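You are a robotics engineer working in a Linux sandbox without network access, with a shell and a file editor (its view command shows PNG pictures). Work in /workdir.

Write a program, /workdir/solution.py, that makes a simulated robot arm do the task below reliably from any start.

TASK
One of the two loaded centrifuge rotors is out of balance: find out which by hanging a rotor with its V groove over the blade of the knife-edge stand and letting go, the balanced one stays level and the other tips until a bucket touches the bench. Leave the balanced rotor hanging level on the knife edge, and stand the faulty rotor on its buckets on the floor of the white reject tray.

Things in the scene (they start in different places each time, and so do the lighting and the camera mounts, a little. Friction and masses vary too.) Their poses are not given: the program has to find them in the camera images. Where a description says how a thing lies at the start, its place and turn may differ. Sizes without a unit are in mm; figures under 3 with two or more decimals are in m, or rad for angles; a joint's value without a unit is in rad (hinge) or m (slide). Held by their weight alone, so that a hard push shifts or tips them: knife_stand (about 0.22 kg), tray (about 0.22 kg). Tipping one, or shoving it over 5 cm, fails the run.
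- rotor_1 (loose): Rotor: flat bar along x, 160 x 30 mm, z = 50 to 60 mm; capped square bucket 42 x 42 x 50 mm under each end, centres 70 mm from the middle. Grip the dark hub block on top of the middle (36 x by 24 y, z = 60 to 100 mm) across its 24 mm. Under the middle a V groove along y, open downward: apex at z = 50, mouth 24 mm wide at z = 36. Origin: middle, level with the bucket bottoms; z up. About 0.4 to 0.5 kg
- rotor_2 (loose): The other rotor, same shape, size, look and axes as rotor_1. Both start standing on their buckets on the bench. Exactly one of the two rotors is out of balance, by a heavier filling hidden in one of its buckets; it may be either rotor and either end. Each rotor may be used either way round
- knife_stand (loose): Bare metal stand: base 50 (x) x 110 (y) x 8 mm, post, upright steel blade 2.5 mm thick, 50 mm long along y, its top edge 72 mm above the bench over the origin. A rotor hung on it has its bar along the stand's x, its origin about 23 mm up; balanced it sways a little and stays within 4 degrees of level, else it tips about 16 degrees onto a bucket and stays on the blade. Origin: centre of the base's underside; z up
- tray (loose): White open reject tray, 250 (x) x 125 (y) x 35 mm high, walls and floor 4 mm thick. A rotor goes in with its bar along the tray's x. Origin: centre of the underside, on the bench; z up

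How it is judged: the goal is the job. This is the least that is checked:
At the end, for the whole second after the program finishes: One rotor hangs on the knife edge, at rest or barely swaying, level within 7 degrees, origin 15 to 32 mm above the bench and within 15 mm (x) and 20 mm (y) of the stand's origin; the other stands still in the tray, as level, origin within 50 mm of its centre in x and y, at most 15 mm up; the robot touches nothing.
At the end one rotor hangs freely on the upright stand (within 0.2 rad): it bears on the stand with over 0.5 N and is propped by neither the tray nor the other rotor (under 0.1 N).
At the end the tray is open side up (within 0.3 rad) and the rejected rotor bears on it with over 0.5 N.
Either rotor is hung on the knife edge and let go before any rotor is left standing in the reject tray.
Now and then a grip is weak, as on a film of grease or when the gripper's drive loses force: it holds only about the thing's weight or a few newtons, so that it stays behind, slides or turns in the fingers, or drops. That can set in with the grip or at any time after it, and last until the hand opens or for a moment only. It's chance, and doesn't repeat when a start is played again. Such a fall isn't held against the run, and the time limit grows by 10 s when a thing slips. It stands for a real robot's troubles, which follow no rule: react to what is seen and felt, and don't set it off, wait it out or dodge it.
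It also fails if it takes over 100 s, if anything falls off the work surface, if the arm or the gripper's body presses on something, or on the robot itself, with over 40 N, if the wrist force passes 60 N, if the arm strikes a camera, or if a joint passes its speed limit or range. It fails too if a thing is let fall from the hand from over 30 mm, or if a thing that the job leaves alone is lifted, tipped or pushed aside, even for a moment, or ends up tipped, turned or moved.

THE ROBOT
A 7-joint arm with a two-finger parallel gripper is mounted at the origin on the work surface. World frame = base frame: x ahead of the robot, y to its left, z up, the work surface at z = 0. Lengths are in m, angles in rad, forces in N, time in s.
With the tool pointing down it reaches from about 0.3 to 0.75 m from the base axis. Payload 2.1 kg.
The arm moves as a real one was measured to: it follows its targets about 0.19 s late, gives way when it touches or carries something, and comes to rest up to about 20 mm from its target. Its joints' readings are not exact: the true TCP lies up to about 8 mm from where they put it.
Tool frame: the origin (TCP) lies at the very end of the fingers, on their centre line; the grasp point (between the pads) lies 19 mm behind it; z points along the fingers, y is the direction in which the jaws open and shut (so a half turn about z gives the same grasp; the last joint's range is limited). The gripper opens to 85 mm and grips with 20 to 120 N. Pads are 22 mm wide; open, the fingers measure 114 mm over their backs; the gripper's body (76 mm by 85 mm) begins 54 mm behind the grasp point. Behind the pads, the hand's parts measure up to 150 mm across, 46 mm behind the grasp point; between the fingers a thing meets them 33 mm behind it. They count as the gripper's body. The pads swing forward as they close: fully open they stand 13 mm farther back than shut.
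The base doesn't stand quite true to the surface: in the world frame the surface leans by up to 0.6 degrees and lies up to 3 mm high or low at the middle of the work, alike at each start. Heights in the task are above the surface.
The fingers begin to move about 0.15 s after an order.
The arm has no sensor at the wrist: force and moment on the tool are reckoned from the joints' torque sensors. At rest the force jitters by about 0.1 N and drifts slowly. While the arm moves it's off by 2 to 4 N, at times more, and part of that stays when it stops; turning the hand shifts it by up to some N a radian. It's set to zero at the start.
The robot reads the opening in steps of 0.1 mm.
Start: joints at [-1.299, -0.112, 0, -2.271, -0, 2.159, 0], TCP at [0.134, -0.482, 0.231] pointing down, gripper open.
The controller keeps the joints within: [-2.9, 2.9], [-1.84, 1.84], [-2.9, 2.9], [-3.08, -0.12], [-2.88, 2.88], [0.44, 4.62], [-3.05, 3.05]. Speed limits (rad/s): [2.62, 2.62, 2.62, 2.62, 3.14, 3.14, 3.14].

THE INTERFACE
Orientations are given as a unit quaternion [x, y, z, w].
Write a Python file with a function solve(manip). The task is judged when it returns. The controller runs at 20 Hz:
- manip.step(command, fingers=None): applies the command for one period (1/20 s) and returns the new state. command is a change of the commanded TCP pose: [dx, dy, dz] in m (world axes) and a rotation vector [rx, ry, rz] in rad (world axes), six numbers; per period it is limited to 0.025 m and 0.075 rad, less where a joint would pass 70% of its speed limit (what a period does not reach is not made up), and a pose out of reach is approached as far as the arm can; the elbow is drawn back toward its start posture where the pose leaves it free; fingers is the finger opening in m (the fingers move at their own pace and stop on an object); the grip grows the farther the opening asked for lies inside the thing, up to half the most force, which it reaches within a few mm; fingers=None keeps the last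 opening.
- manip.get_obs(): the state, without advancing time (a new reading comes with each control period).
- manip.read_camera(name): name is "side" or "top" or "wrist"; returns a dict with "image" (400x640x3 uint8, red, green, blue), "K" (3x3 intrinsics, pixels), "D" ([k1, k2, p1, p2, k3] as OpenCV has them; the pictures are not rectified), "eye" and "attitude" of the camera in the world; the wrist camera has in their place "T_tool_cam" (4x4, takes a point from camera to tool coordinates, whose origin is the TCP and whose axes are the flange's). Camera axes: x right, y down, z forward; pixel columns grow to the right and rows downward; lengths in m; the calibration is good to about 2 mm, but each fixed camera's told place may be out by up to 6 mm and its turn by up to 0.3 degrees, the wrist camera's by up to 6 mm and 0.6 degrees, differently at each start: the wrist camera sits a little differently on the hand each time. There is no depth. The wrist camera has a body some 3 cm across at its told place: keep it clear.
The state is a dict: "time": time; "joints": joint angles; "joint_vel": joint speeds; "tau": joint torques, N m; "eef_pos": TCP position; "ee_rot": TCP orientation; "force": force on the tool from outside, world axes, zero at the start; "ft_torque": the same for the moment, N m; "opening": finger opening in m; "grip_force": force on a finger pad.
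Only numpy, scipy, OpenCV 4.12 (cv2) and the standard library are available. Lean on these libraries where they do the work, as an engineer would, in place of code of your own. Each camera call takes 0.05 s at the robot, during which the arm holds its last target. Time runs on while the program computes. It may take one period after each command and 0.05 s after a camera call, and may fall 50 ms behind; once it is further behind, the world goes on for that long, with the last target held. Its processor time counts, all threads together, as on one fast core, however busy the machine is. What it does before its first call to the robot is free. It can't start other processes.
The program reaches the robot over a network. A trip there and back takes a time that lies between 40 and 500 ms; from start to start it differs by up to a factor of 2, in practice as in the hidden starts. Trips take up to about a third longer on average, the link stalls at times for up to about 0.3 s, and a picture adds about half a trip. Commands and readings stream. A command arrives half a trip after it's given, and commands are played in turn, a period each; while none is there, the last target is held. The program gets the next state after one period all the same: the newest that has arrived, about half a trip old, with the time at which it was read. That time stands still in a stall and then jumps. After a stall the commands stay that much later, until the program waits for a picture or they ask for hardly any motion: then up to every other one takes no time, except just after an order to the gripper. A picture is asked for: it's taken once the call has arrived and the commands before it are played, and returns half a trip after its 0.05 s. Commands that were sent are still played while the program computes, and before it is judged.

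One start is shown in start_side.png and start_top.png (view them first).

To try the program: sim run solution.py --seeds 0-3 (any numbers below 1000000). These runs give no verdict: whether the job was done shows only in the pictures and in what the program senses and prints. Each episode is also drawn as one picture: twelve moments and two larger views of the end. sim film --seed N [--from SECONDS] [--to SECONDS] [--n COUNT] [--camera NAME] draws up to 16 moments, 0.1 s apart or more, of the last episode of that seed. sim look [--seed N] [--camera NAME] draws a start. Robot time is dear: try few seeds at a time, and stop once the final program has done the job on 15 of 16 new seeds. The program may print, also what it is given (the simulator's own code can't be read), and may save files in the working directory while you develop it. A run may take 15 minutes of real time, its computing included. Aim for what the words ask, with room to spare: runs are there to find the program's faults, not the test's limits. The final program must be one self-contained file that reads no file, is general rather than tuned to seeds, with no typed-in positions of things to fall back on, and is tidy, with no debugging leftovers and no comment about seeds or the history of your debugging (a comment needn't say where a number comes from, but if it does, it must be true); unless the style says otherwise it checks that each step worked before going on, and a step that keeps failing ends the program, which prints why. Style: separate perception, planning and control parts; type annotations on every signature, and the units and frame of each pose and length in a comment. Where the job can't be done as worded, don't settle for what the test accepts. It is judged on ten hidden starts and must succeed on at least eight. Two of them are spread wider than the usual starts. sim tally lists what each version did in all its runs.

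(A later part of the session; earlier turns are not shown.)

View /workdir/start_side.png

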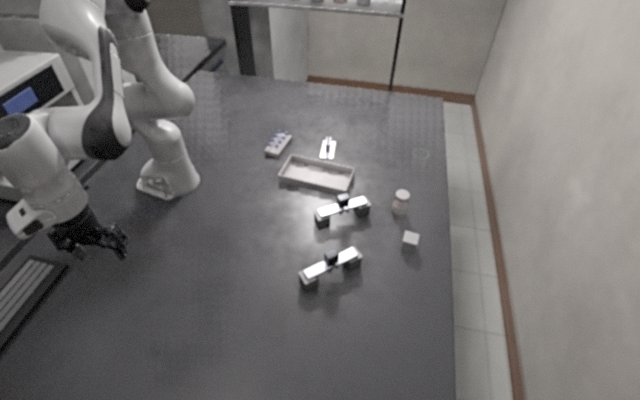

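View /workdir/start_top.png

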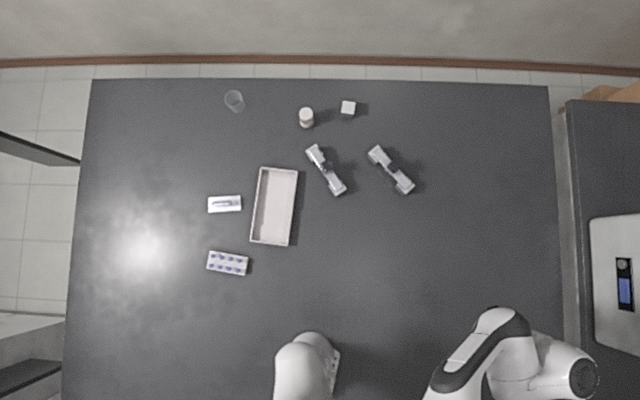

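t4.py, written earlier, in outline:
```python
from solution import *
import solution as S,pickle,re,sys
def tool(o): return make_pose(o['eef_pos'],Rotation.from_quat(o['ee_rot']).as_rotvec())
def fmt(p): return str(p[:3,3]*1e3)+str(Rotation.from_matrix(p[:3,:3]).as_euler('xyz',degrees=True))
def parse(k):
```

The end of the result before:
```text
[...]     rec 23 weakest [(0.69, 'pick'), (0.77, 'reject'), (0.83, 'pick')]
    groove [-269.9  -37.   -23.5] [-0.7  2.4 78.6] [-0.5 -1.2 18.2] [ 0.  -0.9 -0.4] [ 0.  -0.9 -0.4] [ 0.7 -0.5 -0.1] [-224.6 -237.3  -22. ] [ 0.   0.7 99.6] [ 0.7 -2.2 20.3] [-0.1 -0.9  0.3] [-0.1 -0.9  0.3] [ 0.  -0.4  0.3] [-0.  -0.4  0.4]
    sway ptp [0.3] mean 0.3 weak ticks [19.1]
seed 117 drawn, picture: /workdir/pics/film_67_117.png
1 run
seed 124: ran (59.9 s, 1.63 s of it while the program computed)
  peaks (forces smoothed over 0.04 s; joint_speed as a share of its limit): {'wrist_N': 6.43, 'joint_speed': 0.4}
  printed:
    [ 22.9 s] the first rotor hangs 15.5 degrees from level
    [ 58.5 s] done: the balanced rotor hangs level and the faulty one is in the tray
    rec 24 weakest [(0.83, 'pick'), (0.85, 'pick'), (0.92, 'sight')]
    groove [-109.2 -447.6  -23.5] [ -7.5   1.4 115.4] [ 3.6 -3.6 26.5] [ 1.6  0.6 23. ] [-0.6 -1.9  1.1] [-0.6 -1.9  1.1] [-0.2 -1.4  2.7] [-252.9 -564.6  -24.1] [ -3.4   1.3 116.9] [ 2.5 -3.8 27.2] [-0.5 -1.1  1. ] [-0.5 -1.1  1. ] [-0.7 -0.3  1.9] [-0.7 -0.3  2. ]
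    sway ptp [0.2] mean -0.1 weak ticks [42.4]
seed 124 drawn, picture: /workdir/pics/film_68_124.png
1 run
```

```bash
cd /workdir; python3 - <<'E'
import ast,re
s=open('solution.py').read();t=ast.parse(s)
for n in ast.walk(t):
    if isinstance(n,ast.FunctionDef):
        if n.returns is None or any(a.annotation is None and a.arg!='self' for a in n.args.args): print('untyped',n.name)
        if len(re.findall(r'\b'+n.name+r'\b',s))<2: print('unused',n.name)
for c in set(re.findall(r'\b[A-Z][A-Z_]{3,}\b',s)):
    if len(re.findall(r'\b'+c+r'\b',s))<2: print('unused',c)
print([i for i,l in enumerate(s.split('\n'),1) if len(l)>100],len(s.split('\n')))
E
sed -n '/= Control =/,/def release/p' solution.py; sim run solution.py --seeds 200-207
```

```text
unused BORDER_CONSTANT
unused INTER_LINEAR
[] 1138
# ======================================== Control =========================================

OPEN = 0.07            # m, finger opening for taking and leaving a rotor
EMPTY = 0.015          # m, an opening under which the closed fingers hold nothing
FIRM_GRIP = 35.0       # N, least pad force of a sound grip
BUMP_FORCE = 20.0      # N, change of the wrist force that stops a move
LOAD_SAG = 0.007       # m, how far the arm gives under a rotor's weight
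MAX_TRIM = np.repeat([0.03, 0.08], 3)     # m and rad
FAST, CARRY, APPROACH = 0.45, 0.25, 0.12  # m/s

# Which errors are trimmed away: along and about world x, y and z.
ALL_AXES, NO_AXES, NOT_HEIGHT = np.ones(6), np.zeros(6), np.array([1.0, 1, 0, 1, 1, 1])


class Arm:
    """Makes the TCP follow poses, trimming away the error that friction and load leave."""

    def __init__(self, manip: Any) -> None:
        self.manip = manip
        self.state = manip.get_obs()
        self.target = self.pose       # where the TCP should be
        self.commanded = self.pose    # what the robot has been told: the target plus the trim
        self.trim = np.zeros(6)       # m and rad, world axes
        self.error = np.zeros(6)      # m and rad, world axes: the last tracking error
        self.past = deque([self.target] * 40, maxlen=40)  # recent targets, newest first
        self.trips: deque[float] = deque([0.15], maxlen=5)  # s, the network's round trips
        self.holding = False
        self.last_held_at = self.pose  # the TCP when the fingers last felt a rotor

    @property
    def pose(self) -> Pose:
        """The TCP as last read."""
        turn = Rotation.from_quat(self.state["ee_rot"]).as_rotvec()
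        return make_pose(self.state["eef_pos"], turn)

    @property
    def lag(self) -> int:
        """Periods from giving a target to reading that the arm is there."""
        return int(round((0.2 + np.median(self.trips)) / PERIOD))

    def look(self, camera: str = "wrist") -> View:
        """Take a picture."""
        asked = self.manip.get_obs()["time"]
        shot = self.manip.read_camera(camera)
        self.state = self.manip.get_obs()
        waited = self.state["time"] - asked
        self.trips.append(float(np.clip((waited - PERIOD) / 1.5, 0.04, 0.7)))
        self.past.extendleft([self.target] * int(waited / PERIOD))
        return make_view(shot, self.pose, self.state["opening"])

    def tick(self, target: Pose, trimming: Array = ALL_AXES,
             fingers: Optional[float] = None) -> None:
        """One control period toward `target`, with an order for the fingers (m) if given."""
        self.target = target
        self.past.appendleft(target)
        wanted = displaced(target, self.trim)
        wanted[:2, 3] *= 1 - max(0, stretch(wanted) - MAX_STRETCH) / np.linalg.norm(wanted[:2, 3])
        command = difference(wanted, self.commanded)
        command /= max(1, np.linalg.norm(command[:3]) / 0.025, np.linalg.norm(command[3:]) / 0.075)
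        self.commanded = displaced(self.commanded, command)
        previous = self.state["time"]
        self.state = self.manip.step(command, fingers)
        if self.state["time"] > previous:
            self.update_trim(trimming)
        if self.holding and self.state["opening"] < EMPTY:
            self.holding = False
            raise Dropped("the rotor slipped out of the fingers")
        if self.holding and self.state["grip_force"] > 1:
            self.last_held_at = self.pose

    def update_trim(self, trimming: Array) -> None:
        """PI control on the part of the error that a slightly different lag would not explain."""
        lag, pose = self.lag, self.pose
        errors = [difference(self.past[age], pose) for age in (lag - 2, lag + 3)]
        error = np.clip(0, np.min(errors, 0), np.max(errors, 0))
        error = np.clip(error, -MAX_TRIM / 2, MAX_TRIM / 2)
        if np.linalg.norm((errors[0] - errors[1]) * np.repeat([1, 0.4], 3)) > 0.04:
            error = np.zeros(6)  # at speed the error says nothing about where the arm will rest
        change = 0.45 / lag * error + 0.4 * (error - self.error)
        self.trim = np.clip(self.trim + trimming * change, -MAX_TRIM, MAX_TRIM)
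        self.error = error

    def move(self, route: Sequence[Pose], speed: float, trimming: Array = ALL_AXES) -> None:
        """Take the TCP through `route` at up to `speed` (m/s); back off from a collision."""
        force = np.array(self.state["force"])
        for target in timed([self.target, *route], speed):
            self.tick(target, trimming)
            if np.linalg.norm(self.state["force"] - force) > BUMP_FORCE:
                before = self.past[self.lag + 6]
                for _ in range(2 * self.lag):
                    self.tick(before, NO_AXES)
                raise StepFailed("the hand bumped into something")

    def wait(self, periods: int, trimming: Array = ALL_AXES) -> None:
        """Hold the target until the arm is seen to have caught up, and `periods` more."""
        for _ in range(self.lag + periods):
            self.tick(self.target, trimming)

    def steady(self) -> None:
        """Wait, for a second at most, until the arm is still enough for a picture."""
        self.wait(0)
        places = [self.pose[:3, 3]]
        for _ in range(int(1 / PERIOD)):
            self.tick(self.target)
            places.append(self.pose[:3, 3])
            if len(places) > 3 and np.ptp(places[-4:], axis=0).max() < 0.0015:
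                return

    def settle(self, tolerance: Sequence[float], trimming: Array = ALL_AXES) -> None:
        """Give the TCP up to 2 s to come within `tolerance` (m, tool axes) of its target."""
        self.wait(0, trimming)
        within = 0
        for _ in range(int(2 / PERIOD)):
            error = difference(self.target, self.pose) * trimming
            close = np.all(np.abs(error[:3] @ self.target[:3, :3]) < tolerance)
            within = within + 1 if close and np.all(np.abs(error[3:]) < 0.015) else 0
            if within == 3:
                return
            self.tick(self.target, trimming)

    def touch_down(self, gap: float) -> None:
        """Creep down until the load rests on what is expected `gap` (m) below it.

        The arm goes on by about its sag while the news of the touch is under way, which
        takes the weight off the fingers without pressing hard.
        """
        stride = 0.006 / self.lag  # m per period
        touch_z = self.pose[2, 3] - gap
        forces = [self.state["force"][2]]
        for _ in range(int((max(gap, 0) + 0.022) / stride)):
            near = self.pose[2, 3] < touch_z + 0.005
            if np.median(forces[-3:]) - np.median(forces[:12]) > (2.5 if near else 6.0):
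                break
            self.tick(raised(self.target, -stride), NO_AXES if near else NOT_HEIGHT)
            forces.append(self.state["force"][2])
        self.wait(0, NO_AXES)

    def work_fingers(self, opening: float) -> None:
        """Order an opening (m) and wait until the fingers are there or press on something."""
        self.tick(self.target, NO_AXES, opening)
        for _ in range(self.lag + int(1 / PERIOD)):
            gripping = opening < EMPTY and self.state["grip_force"] > FIRM_GRIP
            if gripping or abs(self.state["opening"] - opening) < 0.01:
                return
            self.tick(self.target, NO_AXES)

    def grip_at(self, grasp: Pose) -> None:
        """Bring the TCP to `grasp` along the fingers and close them on a rotor."""
        self.move([backed_off(grasp, 0.06), grasp], APPROACH)
        self.settle((0.004, 0.002, 0.004))
        if np.linalg.norm(difference(grasp, self.pose)[:3]) > 0.01:
            raise StepFailed("the hand does not get to the hub")
        self.work_fingers(0.0)
        if self.state["opening"] < EMPTY:
            raise StepFailed("the fingers closed on nothing")
        self.holding = True
        self.trim[2] += LOAD_SAG

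    def release(self) -> None:
seed 200: ran (55.98 s, 2.0 s of it while the program computed)
  peaks (forces smoothed over 0.04 s; joint_speed as a share of its limit): {'wrist_N': 5.7, 'joint_speed': 0.35}
  printed:
    [ 19.8 s] the first rotor hangs 0.1 degrees from level
    [ 26.8 s] the rotor slid in the fingers as it was lifted
    [ 54.6 s] done: the balanced rotor hangs level and the faulty one is in the tray
seed 201: ran (39.93 s, 1.59 s of it while the program computed)
  peaks (forces smoothed over 0.04 s; joint_speed as a share of its limit): {'wrist_N': 8.58, 'joint_speed': 0.34}
  printed:
    [ 18.9 s] the first rotor hangs 0.7 degrees from level
    [ 38.6 s] done: the balanced rotor hangs level and the faulty one is in the tray
seed 202: ran (42.06 s, 1.59 s of it while the program computed)
  peaks (forces smoothed over 0.04 s; joint_speed as a share of its limit): {'wrist_N': 6.27, 'joint_speed': 0.4}
  printed:
    [ 17.9 s] the first rotor hangs 1.1 degrees from level
    [ 40.7 s] done: the balanced rotor hangs level and the faulty one is in the tray
seed 203: ran (44.63 s, 1.64 s of it while the program computed)
  peaks (forces smoothed over 0.04 s; joint_speed as a share of its limit): {'wrist_N': 7.52, 'joint_speed': 0.31}
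  printed:
    [ 21.3 s] the first rotor hangs 0.2 degrees from level
    [ 43.3 s] done: the balanced rotor hangs level and the faulty one is in the tray
seed 204: ran (39.92 s, 1.42 s of it while the program computed)
  peaks (forces smoothed over 0.04 s; joint_speed as a share of its limit): {'wrist_N': 5.89, 'joint_speed': 0.36}
  printed:
    [ 17.9 s] the first rotor hangs 1.7 degrees from level
    [ 38.6 s] done: the balanced rotor hangs level and the faulty one is in the tray
seed 205: ran (41.35 s, 1.7 s of it while the program computed)
  peaks (forces smoothed over 0.04 s; joint_speed as a share of its limit): {'wrist_N': 7.49, 'joint_speed': 0.52}
  printed:
    [ 18.8 s] the first rotor hangs 1.4 degrees from level
    [ 40.0 s] done: the balanced rotor hangs level and the faulty one is in the tray
seed 206: ran (47.28 s, 1.52 s of it while the program computed)
  peaks (forces smoothed over 0.04 s; joint_speed as a share of its limit): {'wrist_N': 6.06, 'joint_speed': 0.54}
  printed:
    [ 24.1 s] the first rotor hangs 0.1 degrees from level
    [ 45.9 s] done: the balanced rotor hangs level and the faulty one is in the tray
seed 207: ran (54.49 s, 1.77 s of it while the program computed)
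  peaks (forces smoothed over 0.04 s; joint_speed as a share of its limit): {'wrist_N': 6.31, 'joint_speed': 0.39}
  printed:
    [ 18.7 s] the first rotor hangs 16.2 degrees from level
    [ 53.1 s] done: the balanced rotor hangs level and the faulty one is in the tray
seed 200 drawn, picture: /workdir/pics/film_76_200.png
seed 201 drawn, picture: /workdir/pics/film_76_201.png
seed 202 drawn, picture: /workdir/pics/film_76_202.png
seed 203 drawn, picture: /workdir/pics/film_76_203.png
seed 204 drawn, picture: /workdir/pics/film_76_204.png
seed 205 drawn, picture: /workdir/pics/film_76_205.png
seed 206 drawn, picture: /workdir/pics/film_76_206.png
seed 207 drawn, picture: /workdir/pics/film_76_207.png
8 run
```

```bash
cd /workdir; sim run solution.py --seeds 208-215 | grep -v drawn; python3 - <<'E'
import cv2,glob,numpy as np
for nm,rg in(('a',range(200,208)),('b',range(208,216))):
    im=[cv2.putText(cv2.resize(cv2.imread(glob.glob(f'pics/film_*_{s}.png')[0])[675:],(1000,375)),str(s),(420,30),0,.9,(0,0,255),2) for s in rg]
    cv2.imwrite(nm+'.png',np.vstack([np.hstack(im[i:i+2]) for i in range(0,8,2)]))
E
sim tally | tail -15
```

View /workdir/a.png

View /workdir/b.png

```text
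seed 208: ran (40.13 s, 1.55 s of it while the program computed)
  peaks (forces smoothed over 0.04 s; joint_speed as a share of its limit): {'wrist_N': 7.53, 'joint_speed': 0.38}
  printed:
    [ 19.3 s] the first rotor hangs 0.5 degrees from level
    [ 38.8 s] done: the balanced rotor hangs level and the faulty one is in the tray
seed 209: ran (43.59 s, 1.52 s of it while the program computed)
  peaks (forces smoothed over 0.04 s; joint_speed as a share of its limit): {'wrist_N': 6.63, 'joint_speed': 0.35}
  printed:
    [ 21.8 s] the first rotor hangs 1.2 degrees from level
    [ 42.2 s] done: the balanced rotor hangs level and the faulty one is in the tray
seed 210: ran (41.86 s, 1.59 s of it while the program computed)
  peaks (forces smoothed over 0.04 s; joint_speed as a share of its limit): {'wrist_N': 6.58, 'joint_speed': 0.61}
  printed:
    [ 19.1 s] the first rotor hangs 0.6 degrees from level
    [ 40.5 s] done: the balanced rotor hangs level and the faulty one is in the tray
seed 211: ran (40.77 s, 1.6 s of it while the program computed)
  peaks (forces smoothed over 0.04 s; joint_speed as a share of its limit): {'wrist_N': 7.26, 'joint_speed': 0.42}
  printed:
    [ 19.5 s] the first rotor hangs 0.9 degrees from level
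    [ 39.4 s] done: the balanced rotor hangs level and the faulty one is in the tray
seed 212: ran (82.37 s, 3.63 s of it while the program computed)
  peaks (forces smoothed over 0.04 s; joint_speed as a share of its limit): {'wrist_N': 7.13, 'joint_speed': 0.43}
  printed:
    [ 19.2 s] the first rotor hangs 14.5 degrees from level
    [ 40.2 s] the rotor slid in the fingers as it was lifted
    [ 40.4 s] the rotor slipped out of the fingers
    [ 81.0 s] done: the balanced rotor hangs level and the faulty one is in the tray
seed 213: ran (58.48 s, 1.63 s of it while the program computed)
  peaks (forces smoothed over 0.04 s; joint_speed as a share of its limit): {'wrist_N': 6.99, 'joint_speed': 0.38}
  printed:
    [ 21.3 s] the first rotor hangs 15.2 degrees from level
    [ 57.1 s] done: the balanced rotor hangs level and the faulty one is in the tray
seed 214: ran (61.65 s, 1.57 s of it while the program computed)
  peaks (forces smoothed over 0.04 s; joint_speed as a share of its limit): {'wrist_N': 7.66, 'joint_speed': 0.41}
  printed:
    [ 19.4 s] the first rotor hangs 15.0 degrees from level
    [ 60.3 s] done: the balanced rotor hangs level and the faulty one is in the tray
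seed 215: ran (58.84 s, 1.44 s of it while the program computed)
  peaks (forces smoothed over 0.04 s; joint_speed as a share of its limit): {'wrist_N': 6.98, 'joint_speed': 0.4}
  printed:
    [ 21.1 s] the first rotor hangs 14.5 degrees from level
    [ 57.5 s] done: the balanced rotor hangs level and the faulty one is in the tray
8 run
version 1, probe0.py: 1 runs, on seeds 1; peak wrist force 0 N, highest fall 0 mm, largest shift of a thing to be left alone 0 mm
version 2, probe1.py: 1 runs, on seeds 1; peak wrist force 2 N, highest fall 0 mm, largest shift of a thing to be left alone 0 mm
version 3, probe1.py: 1 runs, on seeds 1; peak wrist force 6 N, highest fall 2 mm, largest shift of a thing to be left alone 580 mm
version 4, probe0.py: 40 runs, on seeds 2-11,100-129; peak wrist force 0 N, highest fall 0 mm, largest shift of a thing to be left alone 0 mm
version 5, dev.py: 1 runs, on seeds 1; peak wrist force 7 N, highest fall 2 mm, largest shift of a thing to be left alone 569 mm
version 6, dev.py: 4 runs, on seeds 2-5; peak wrist force 16 N, highest fall 27 mm, largest shift of a thing to be left alone 685 mm
version 7, dev.py: 8 runs, on seeds 6-13; peak wrist force 8 N, highest fall 3 mm, largest shift of a thing to be left alone 736 mm
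version 8, dev.py: 3 runs, on seeds 14-16; peak wrist force 16 N, highest fall 110 mm, largest shift of a thing to be left alone 391 mm
version 9, dev.py: 3 runs, on seeds 14-16; peak wrist force 6 N, highest fall 100 mm, largest shift of a thing to be left alone 590 mm
version 10, dev.py: 2 runs, on seeds 17-18; peak wrist force 7 N, highest fall 109 mm, largest shift of a thing to be left alone 668 mm
version 11, dev.py: 4 runs, on seeds 106,109,117,124; peak wrist force 7 N, highest fall 2 mm, largest shift of a thing to be left alone 770 mm
version 12, solution.py as it stands: 16 runs, on seeds 200-215; peak wrist force 9 N, highest fall 2 mm, largest shift of a thing to be left alone 714 mm
```

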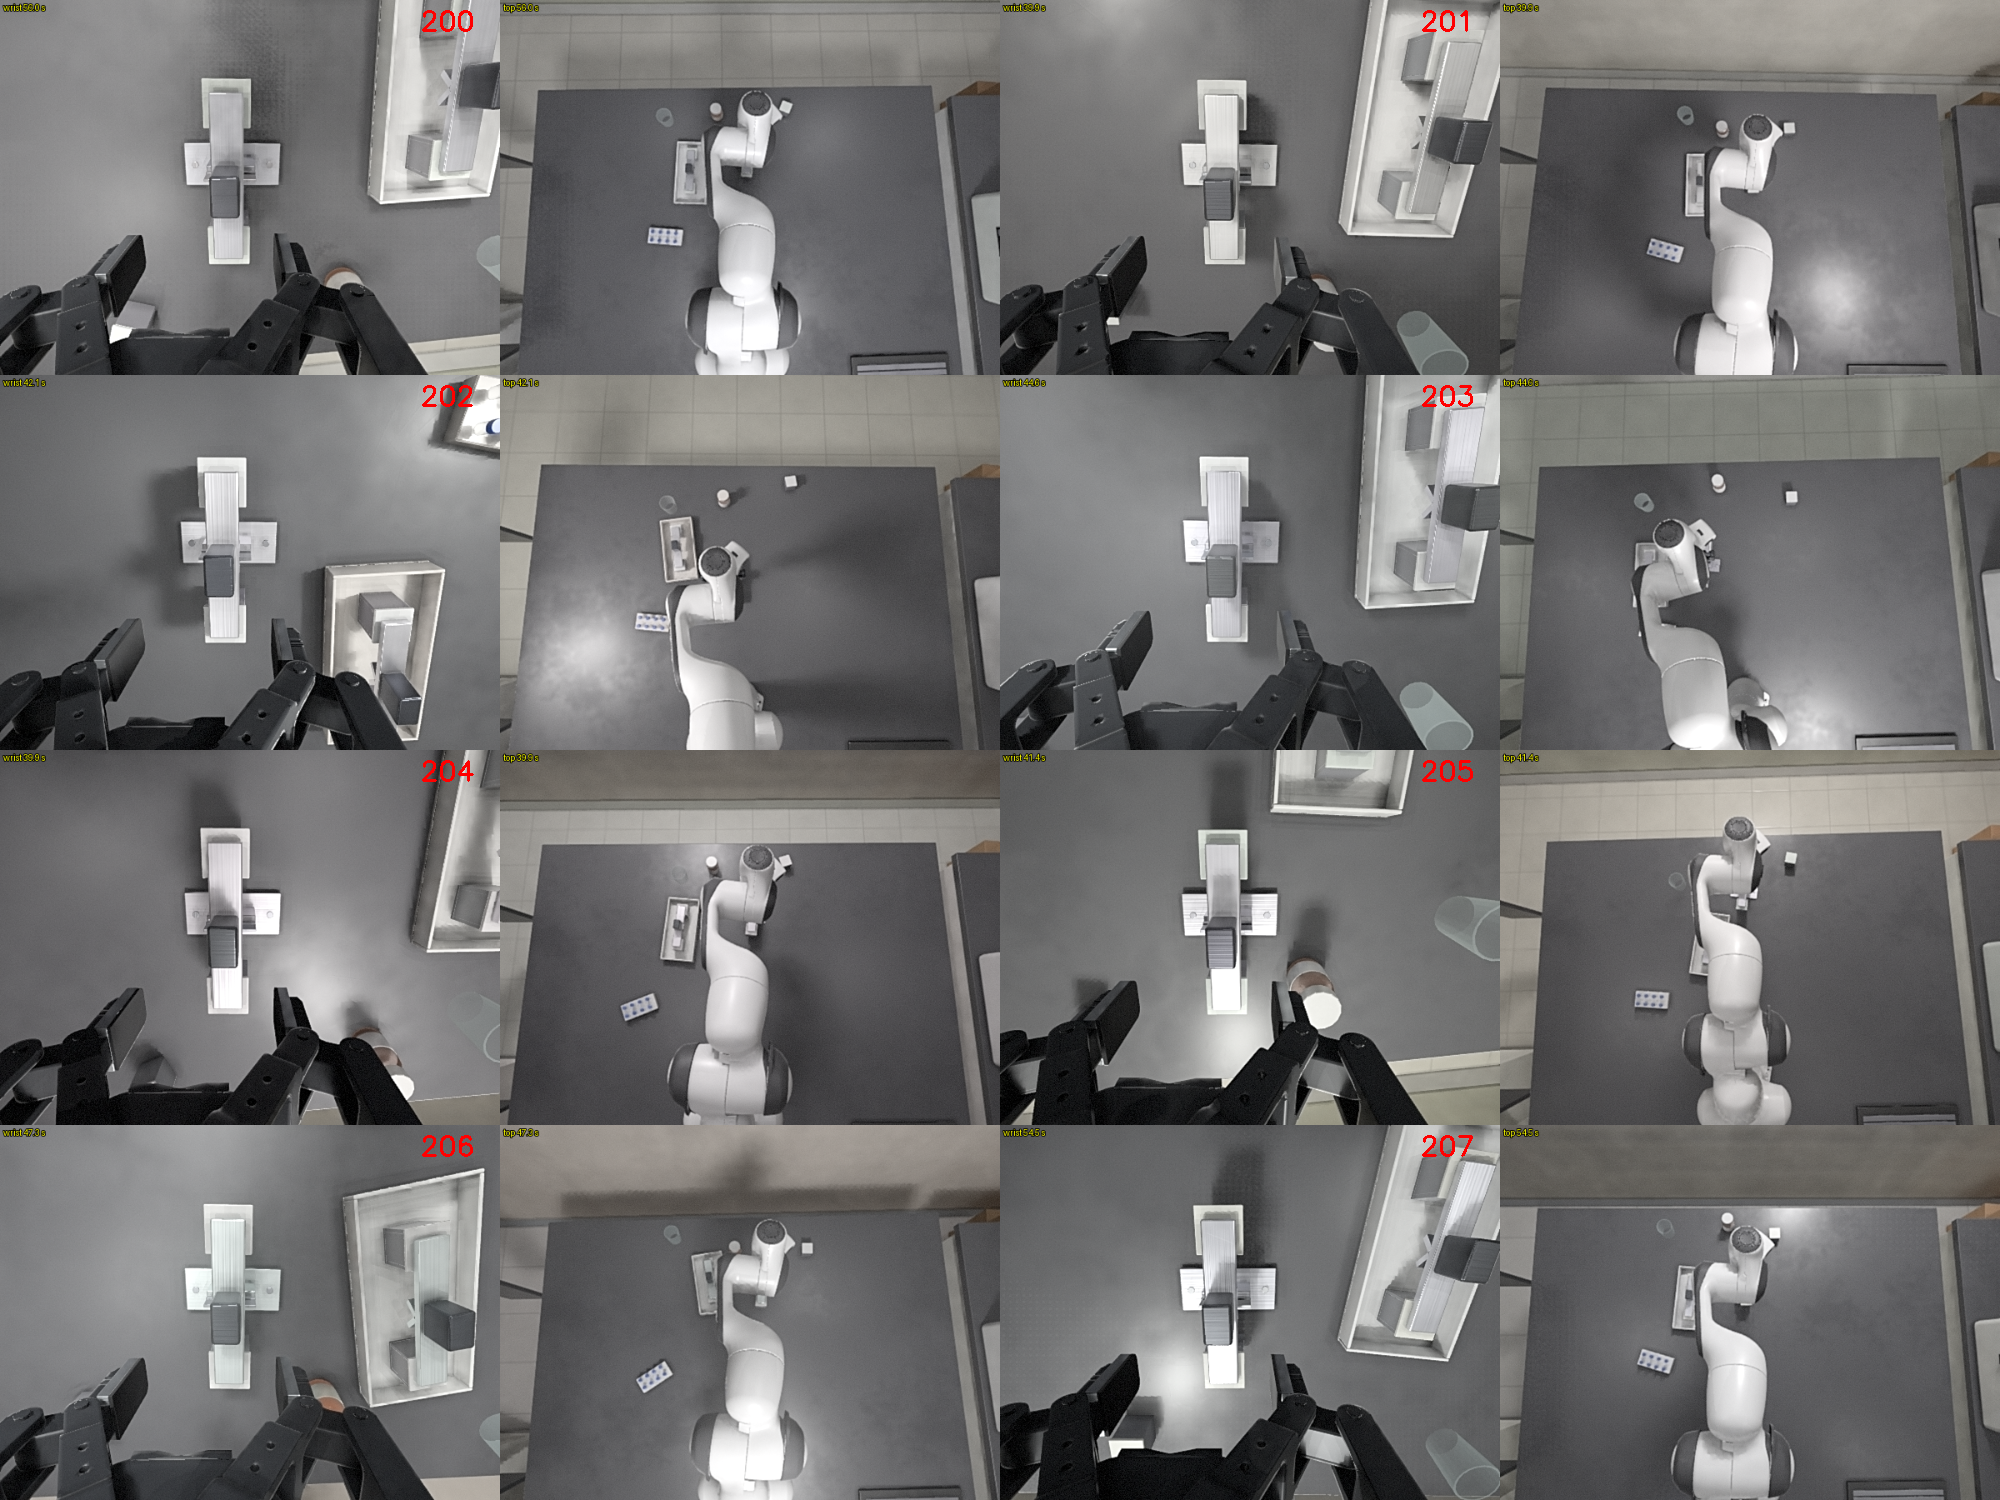

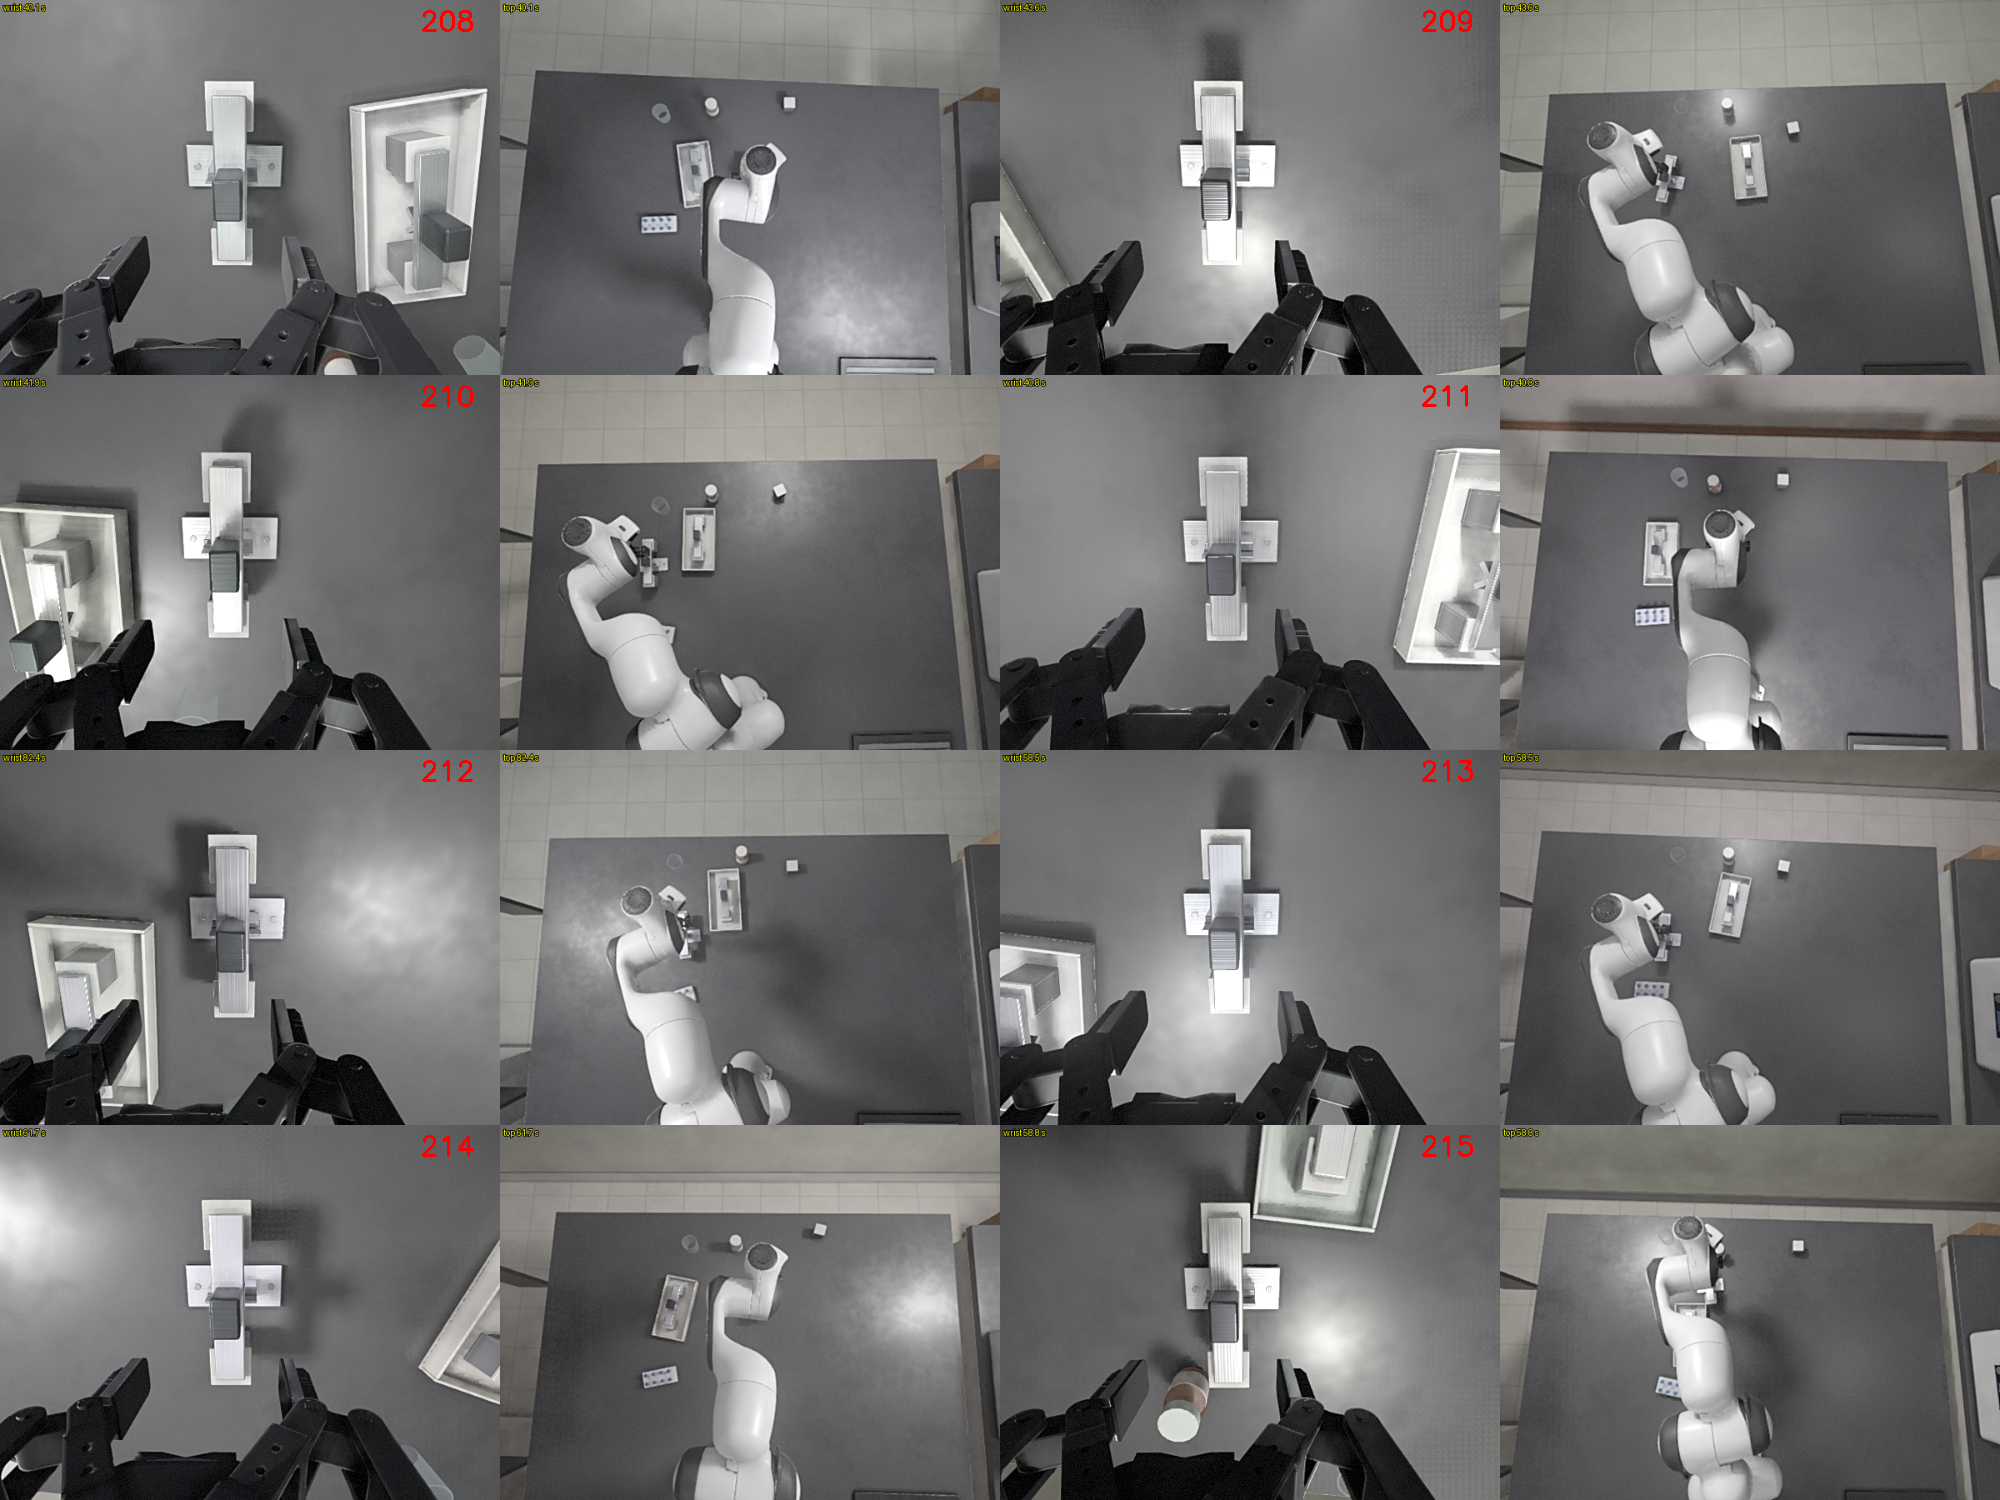

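```bash
cd /workdir; python3 - <<'E'
from t4 import *
import subprocess,glob
for v,ks,t in((5,[0],569),(6,[1,2,3,4],685),(7,range(5,13),736),(11,range(21,25),770)):
    r=[]
    for k in ks:
        E=parse(k);starts=[];cur=None;d={}
        for i,nm,p,s in E:
            if nm=='pick' and tilt(p)<.1 and s>.5 and len(starts)<2 and all(apart(p,q)>.05 for q in starts): starts.append(p)
            if nm in('hang','observe_hung','reject') and starts: d[len(starts)]=max(d.get(len(starts),0),round(1e3*apart(p,starts[-1])))
        r.append(list(d.values()))
    print('version',v,'tally',t,'rotor travel',r)
out=[]
for s in range(200,216):
    a=cv2.imread(subprocess.run(['sim','look','--seed',str(s),'--camera','side'],capture_output=True,text=True).stdout.split()[-1])
    f=cv2.imread(glob.glob(f'pics/film_*_{s}.png')[0]);a,b=f[:225,:300],f[450:675,900:]
    out.append(cv2.resize(np.hstack([a[35:185,100:250],b[35:185,100:250]]),(500,250),interpolation=2))
cv2.imwrite('m.png',np.vstack([np.hstack(out[i:i+4]) for i in range(0,16,4)]))
E
```

View /workdir/m.png

```text
version 5 tally 569 rotor travel [[403, 557]]
version 6 tally 685 rotor travel [[610, 464], [591], [432, 452], [409, 396]]
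version 7 tally 736 rotor travel [[407, 476], [600, 496], [578, 345], [418, 606], [307, 662], [511, 716], [416, 589], [571, 436]]
version 11 tally 770 rotor travel [[627, 707], [538, 658], [312, 331], [459, 623]]
```

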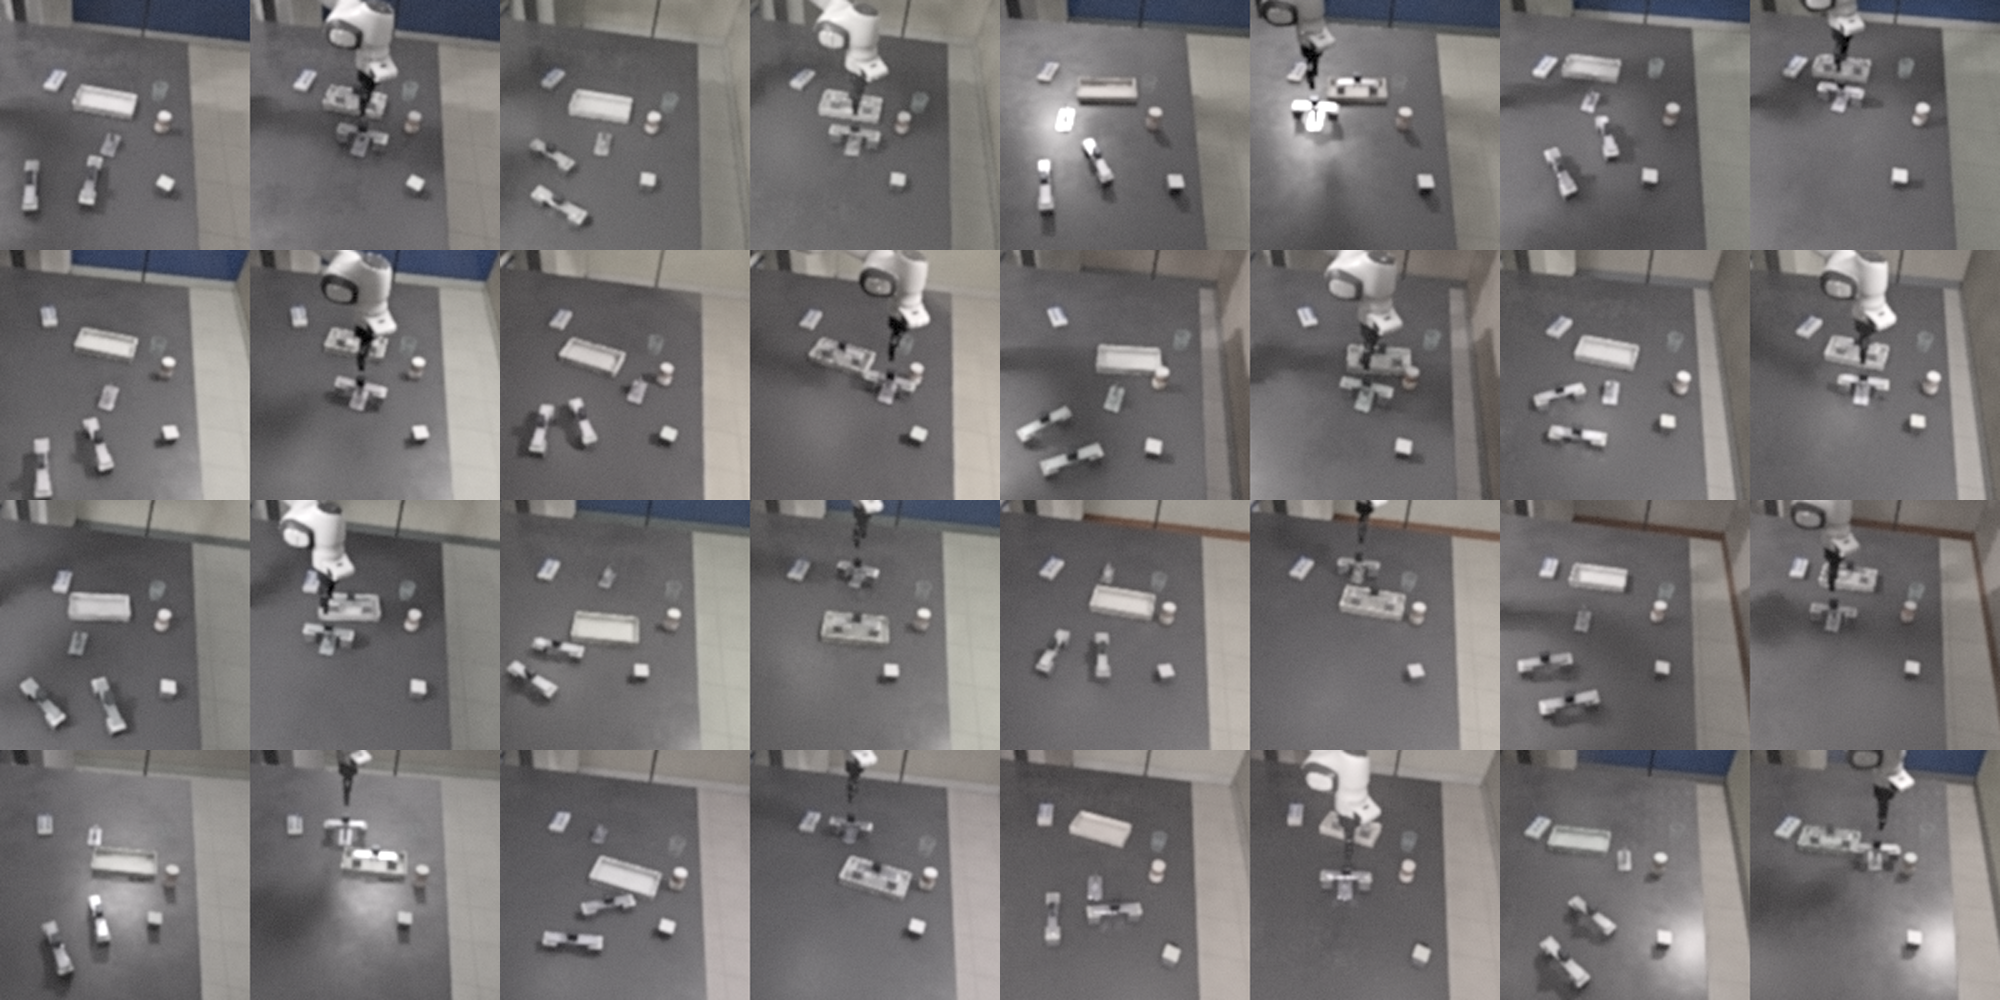

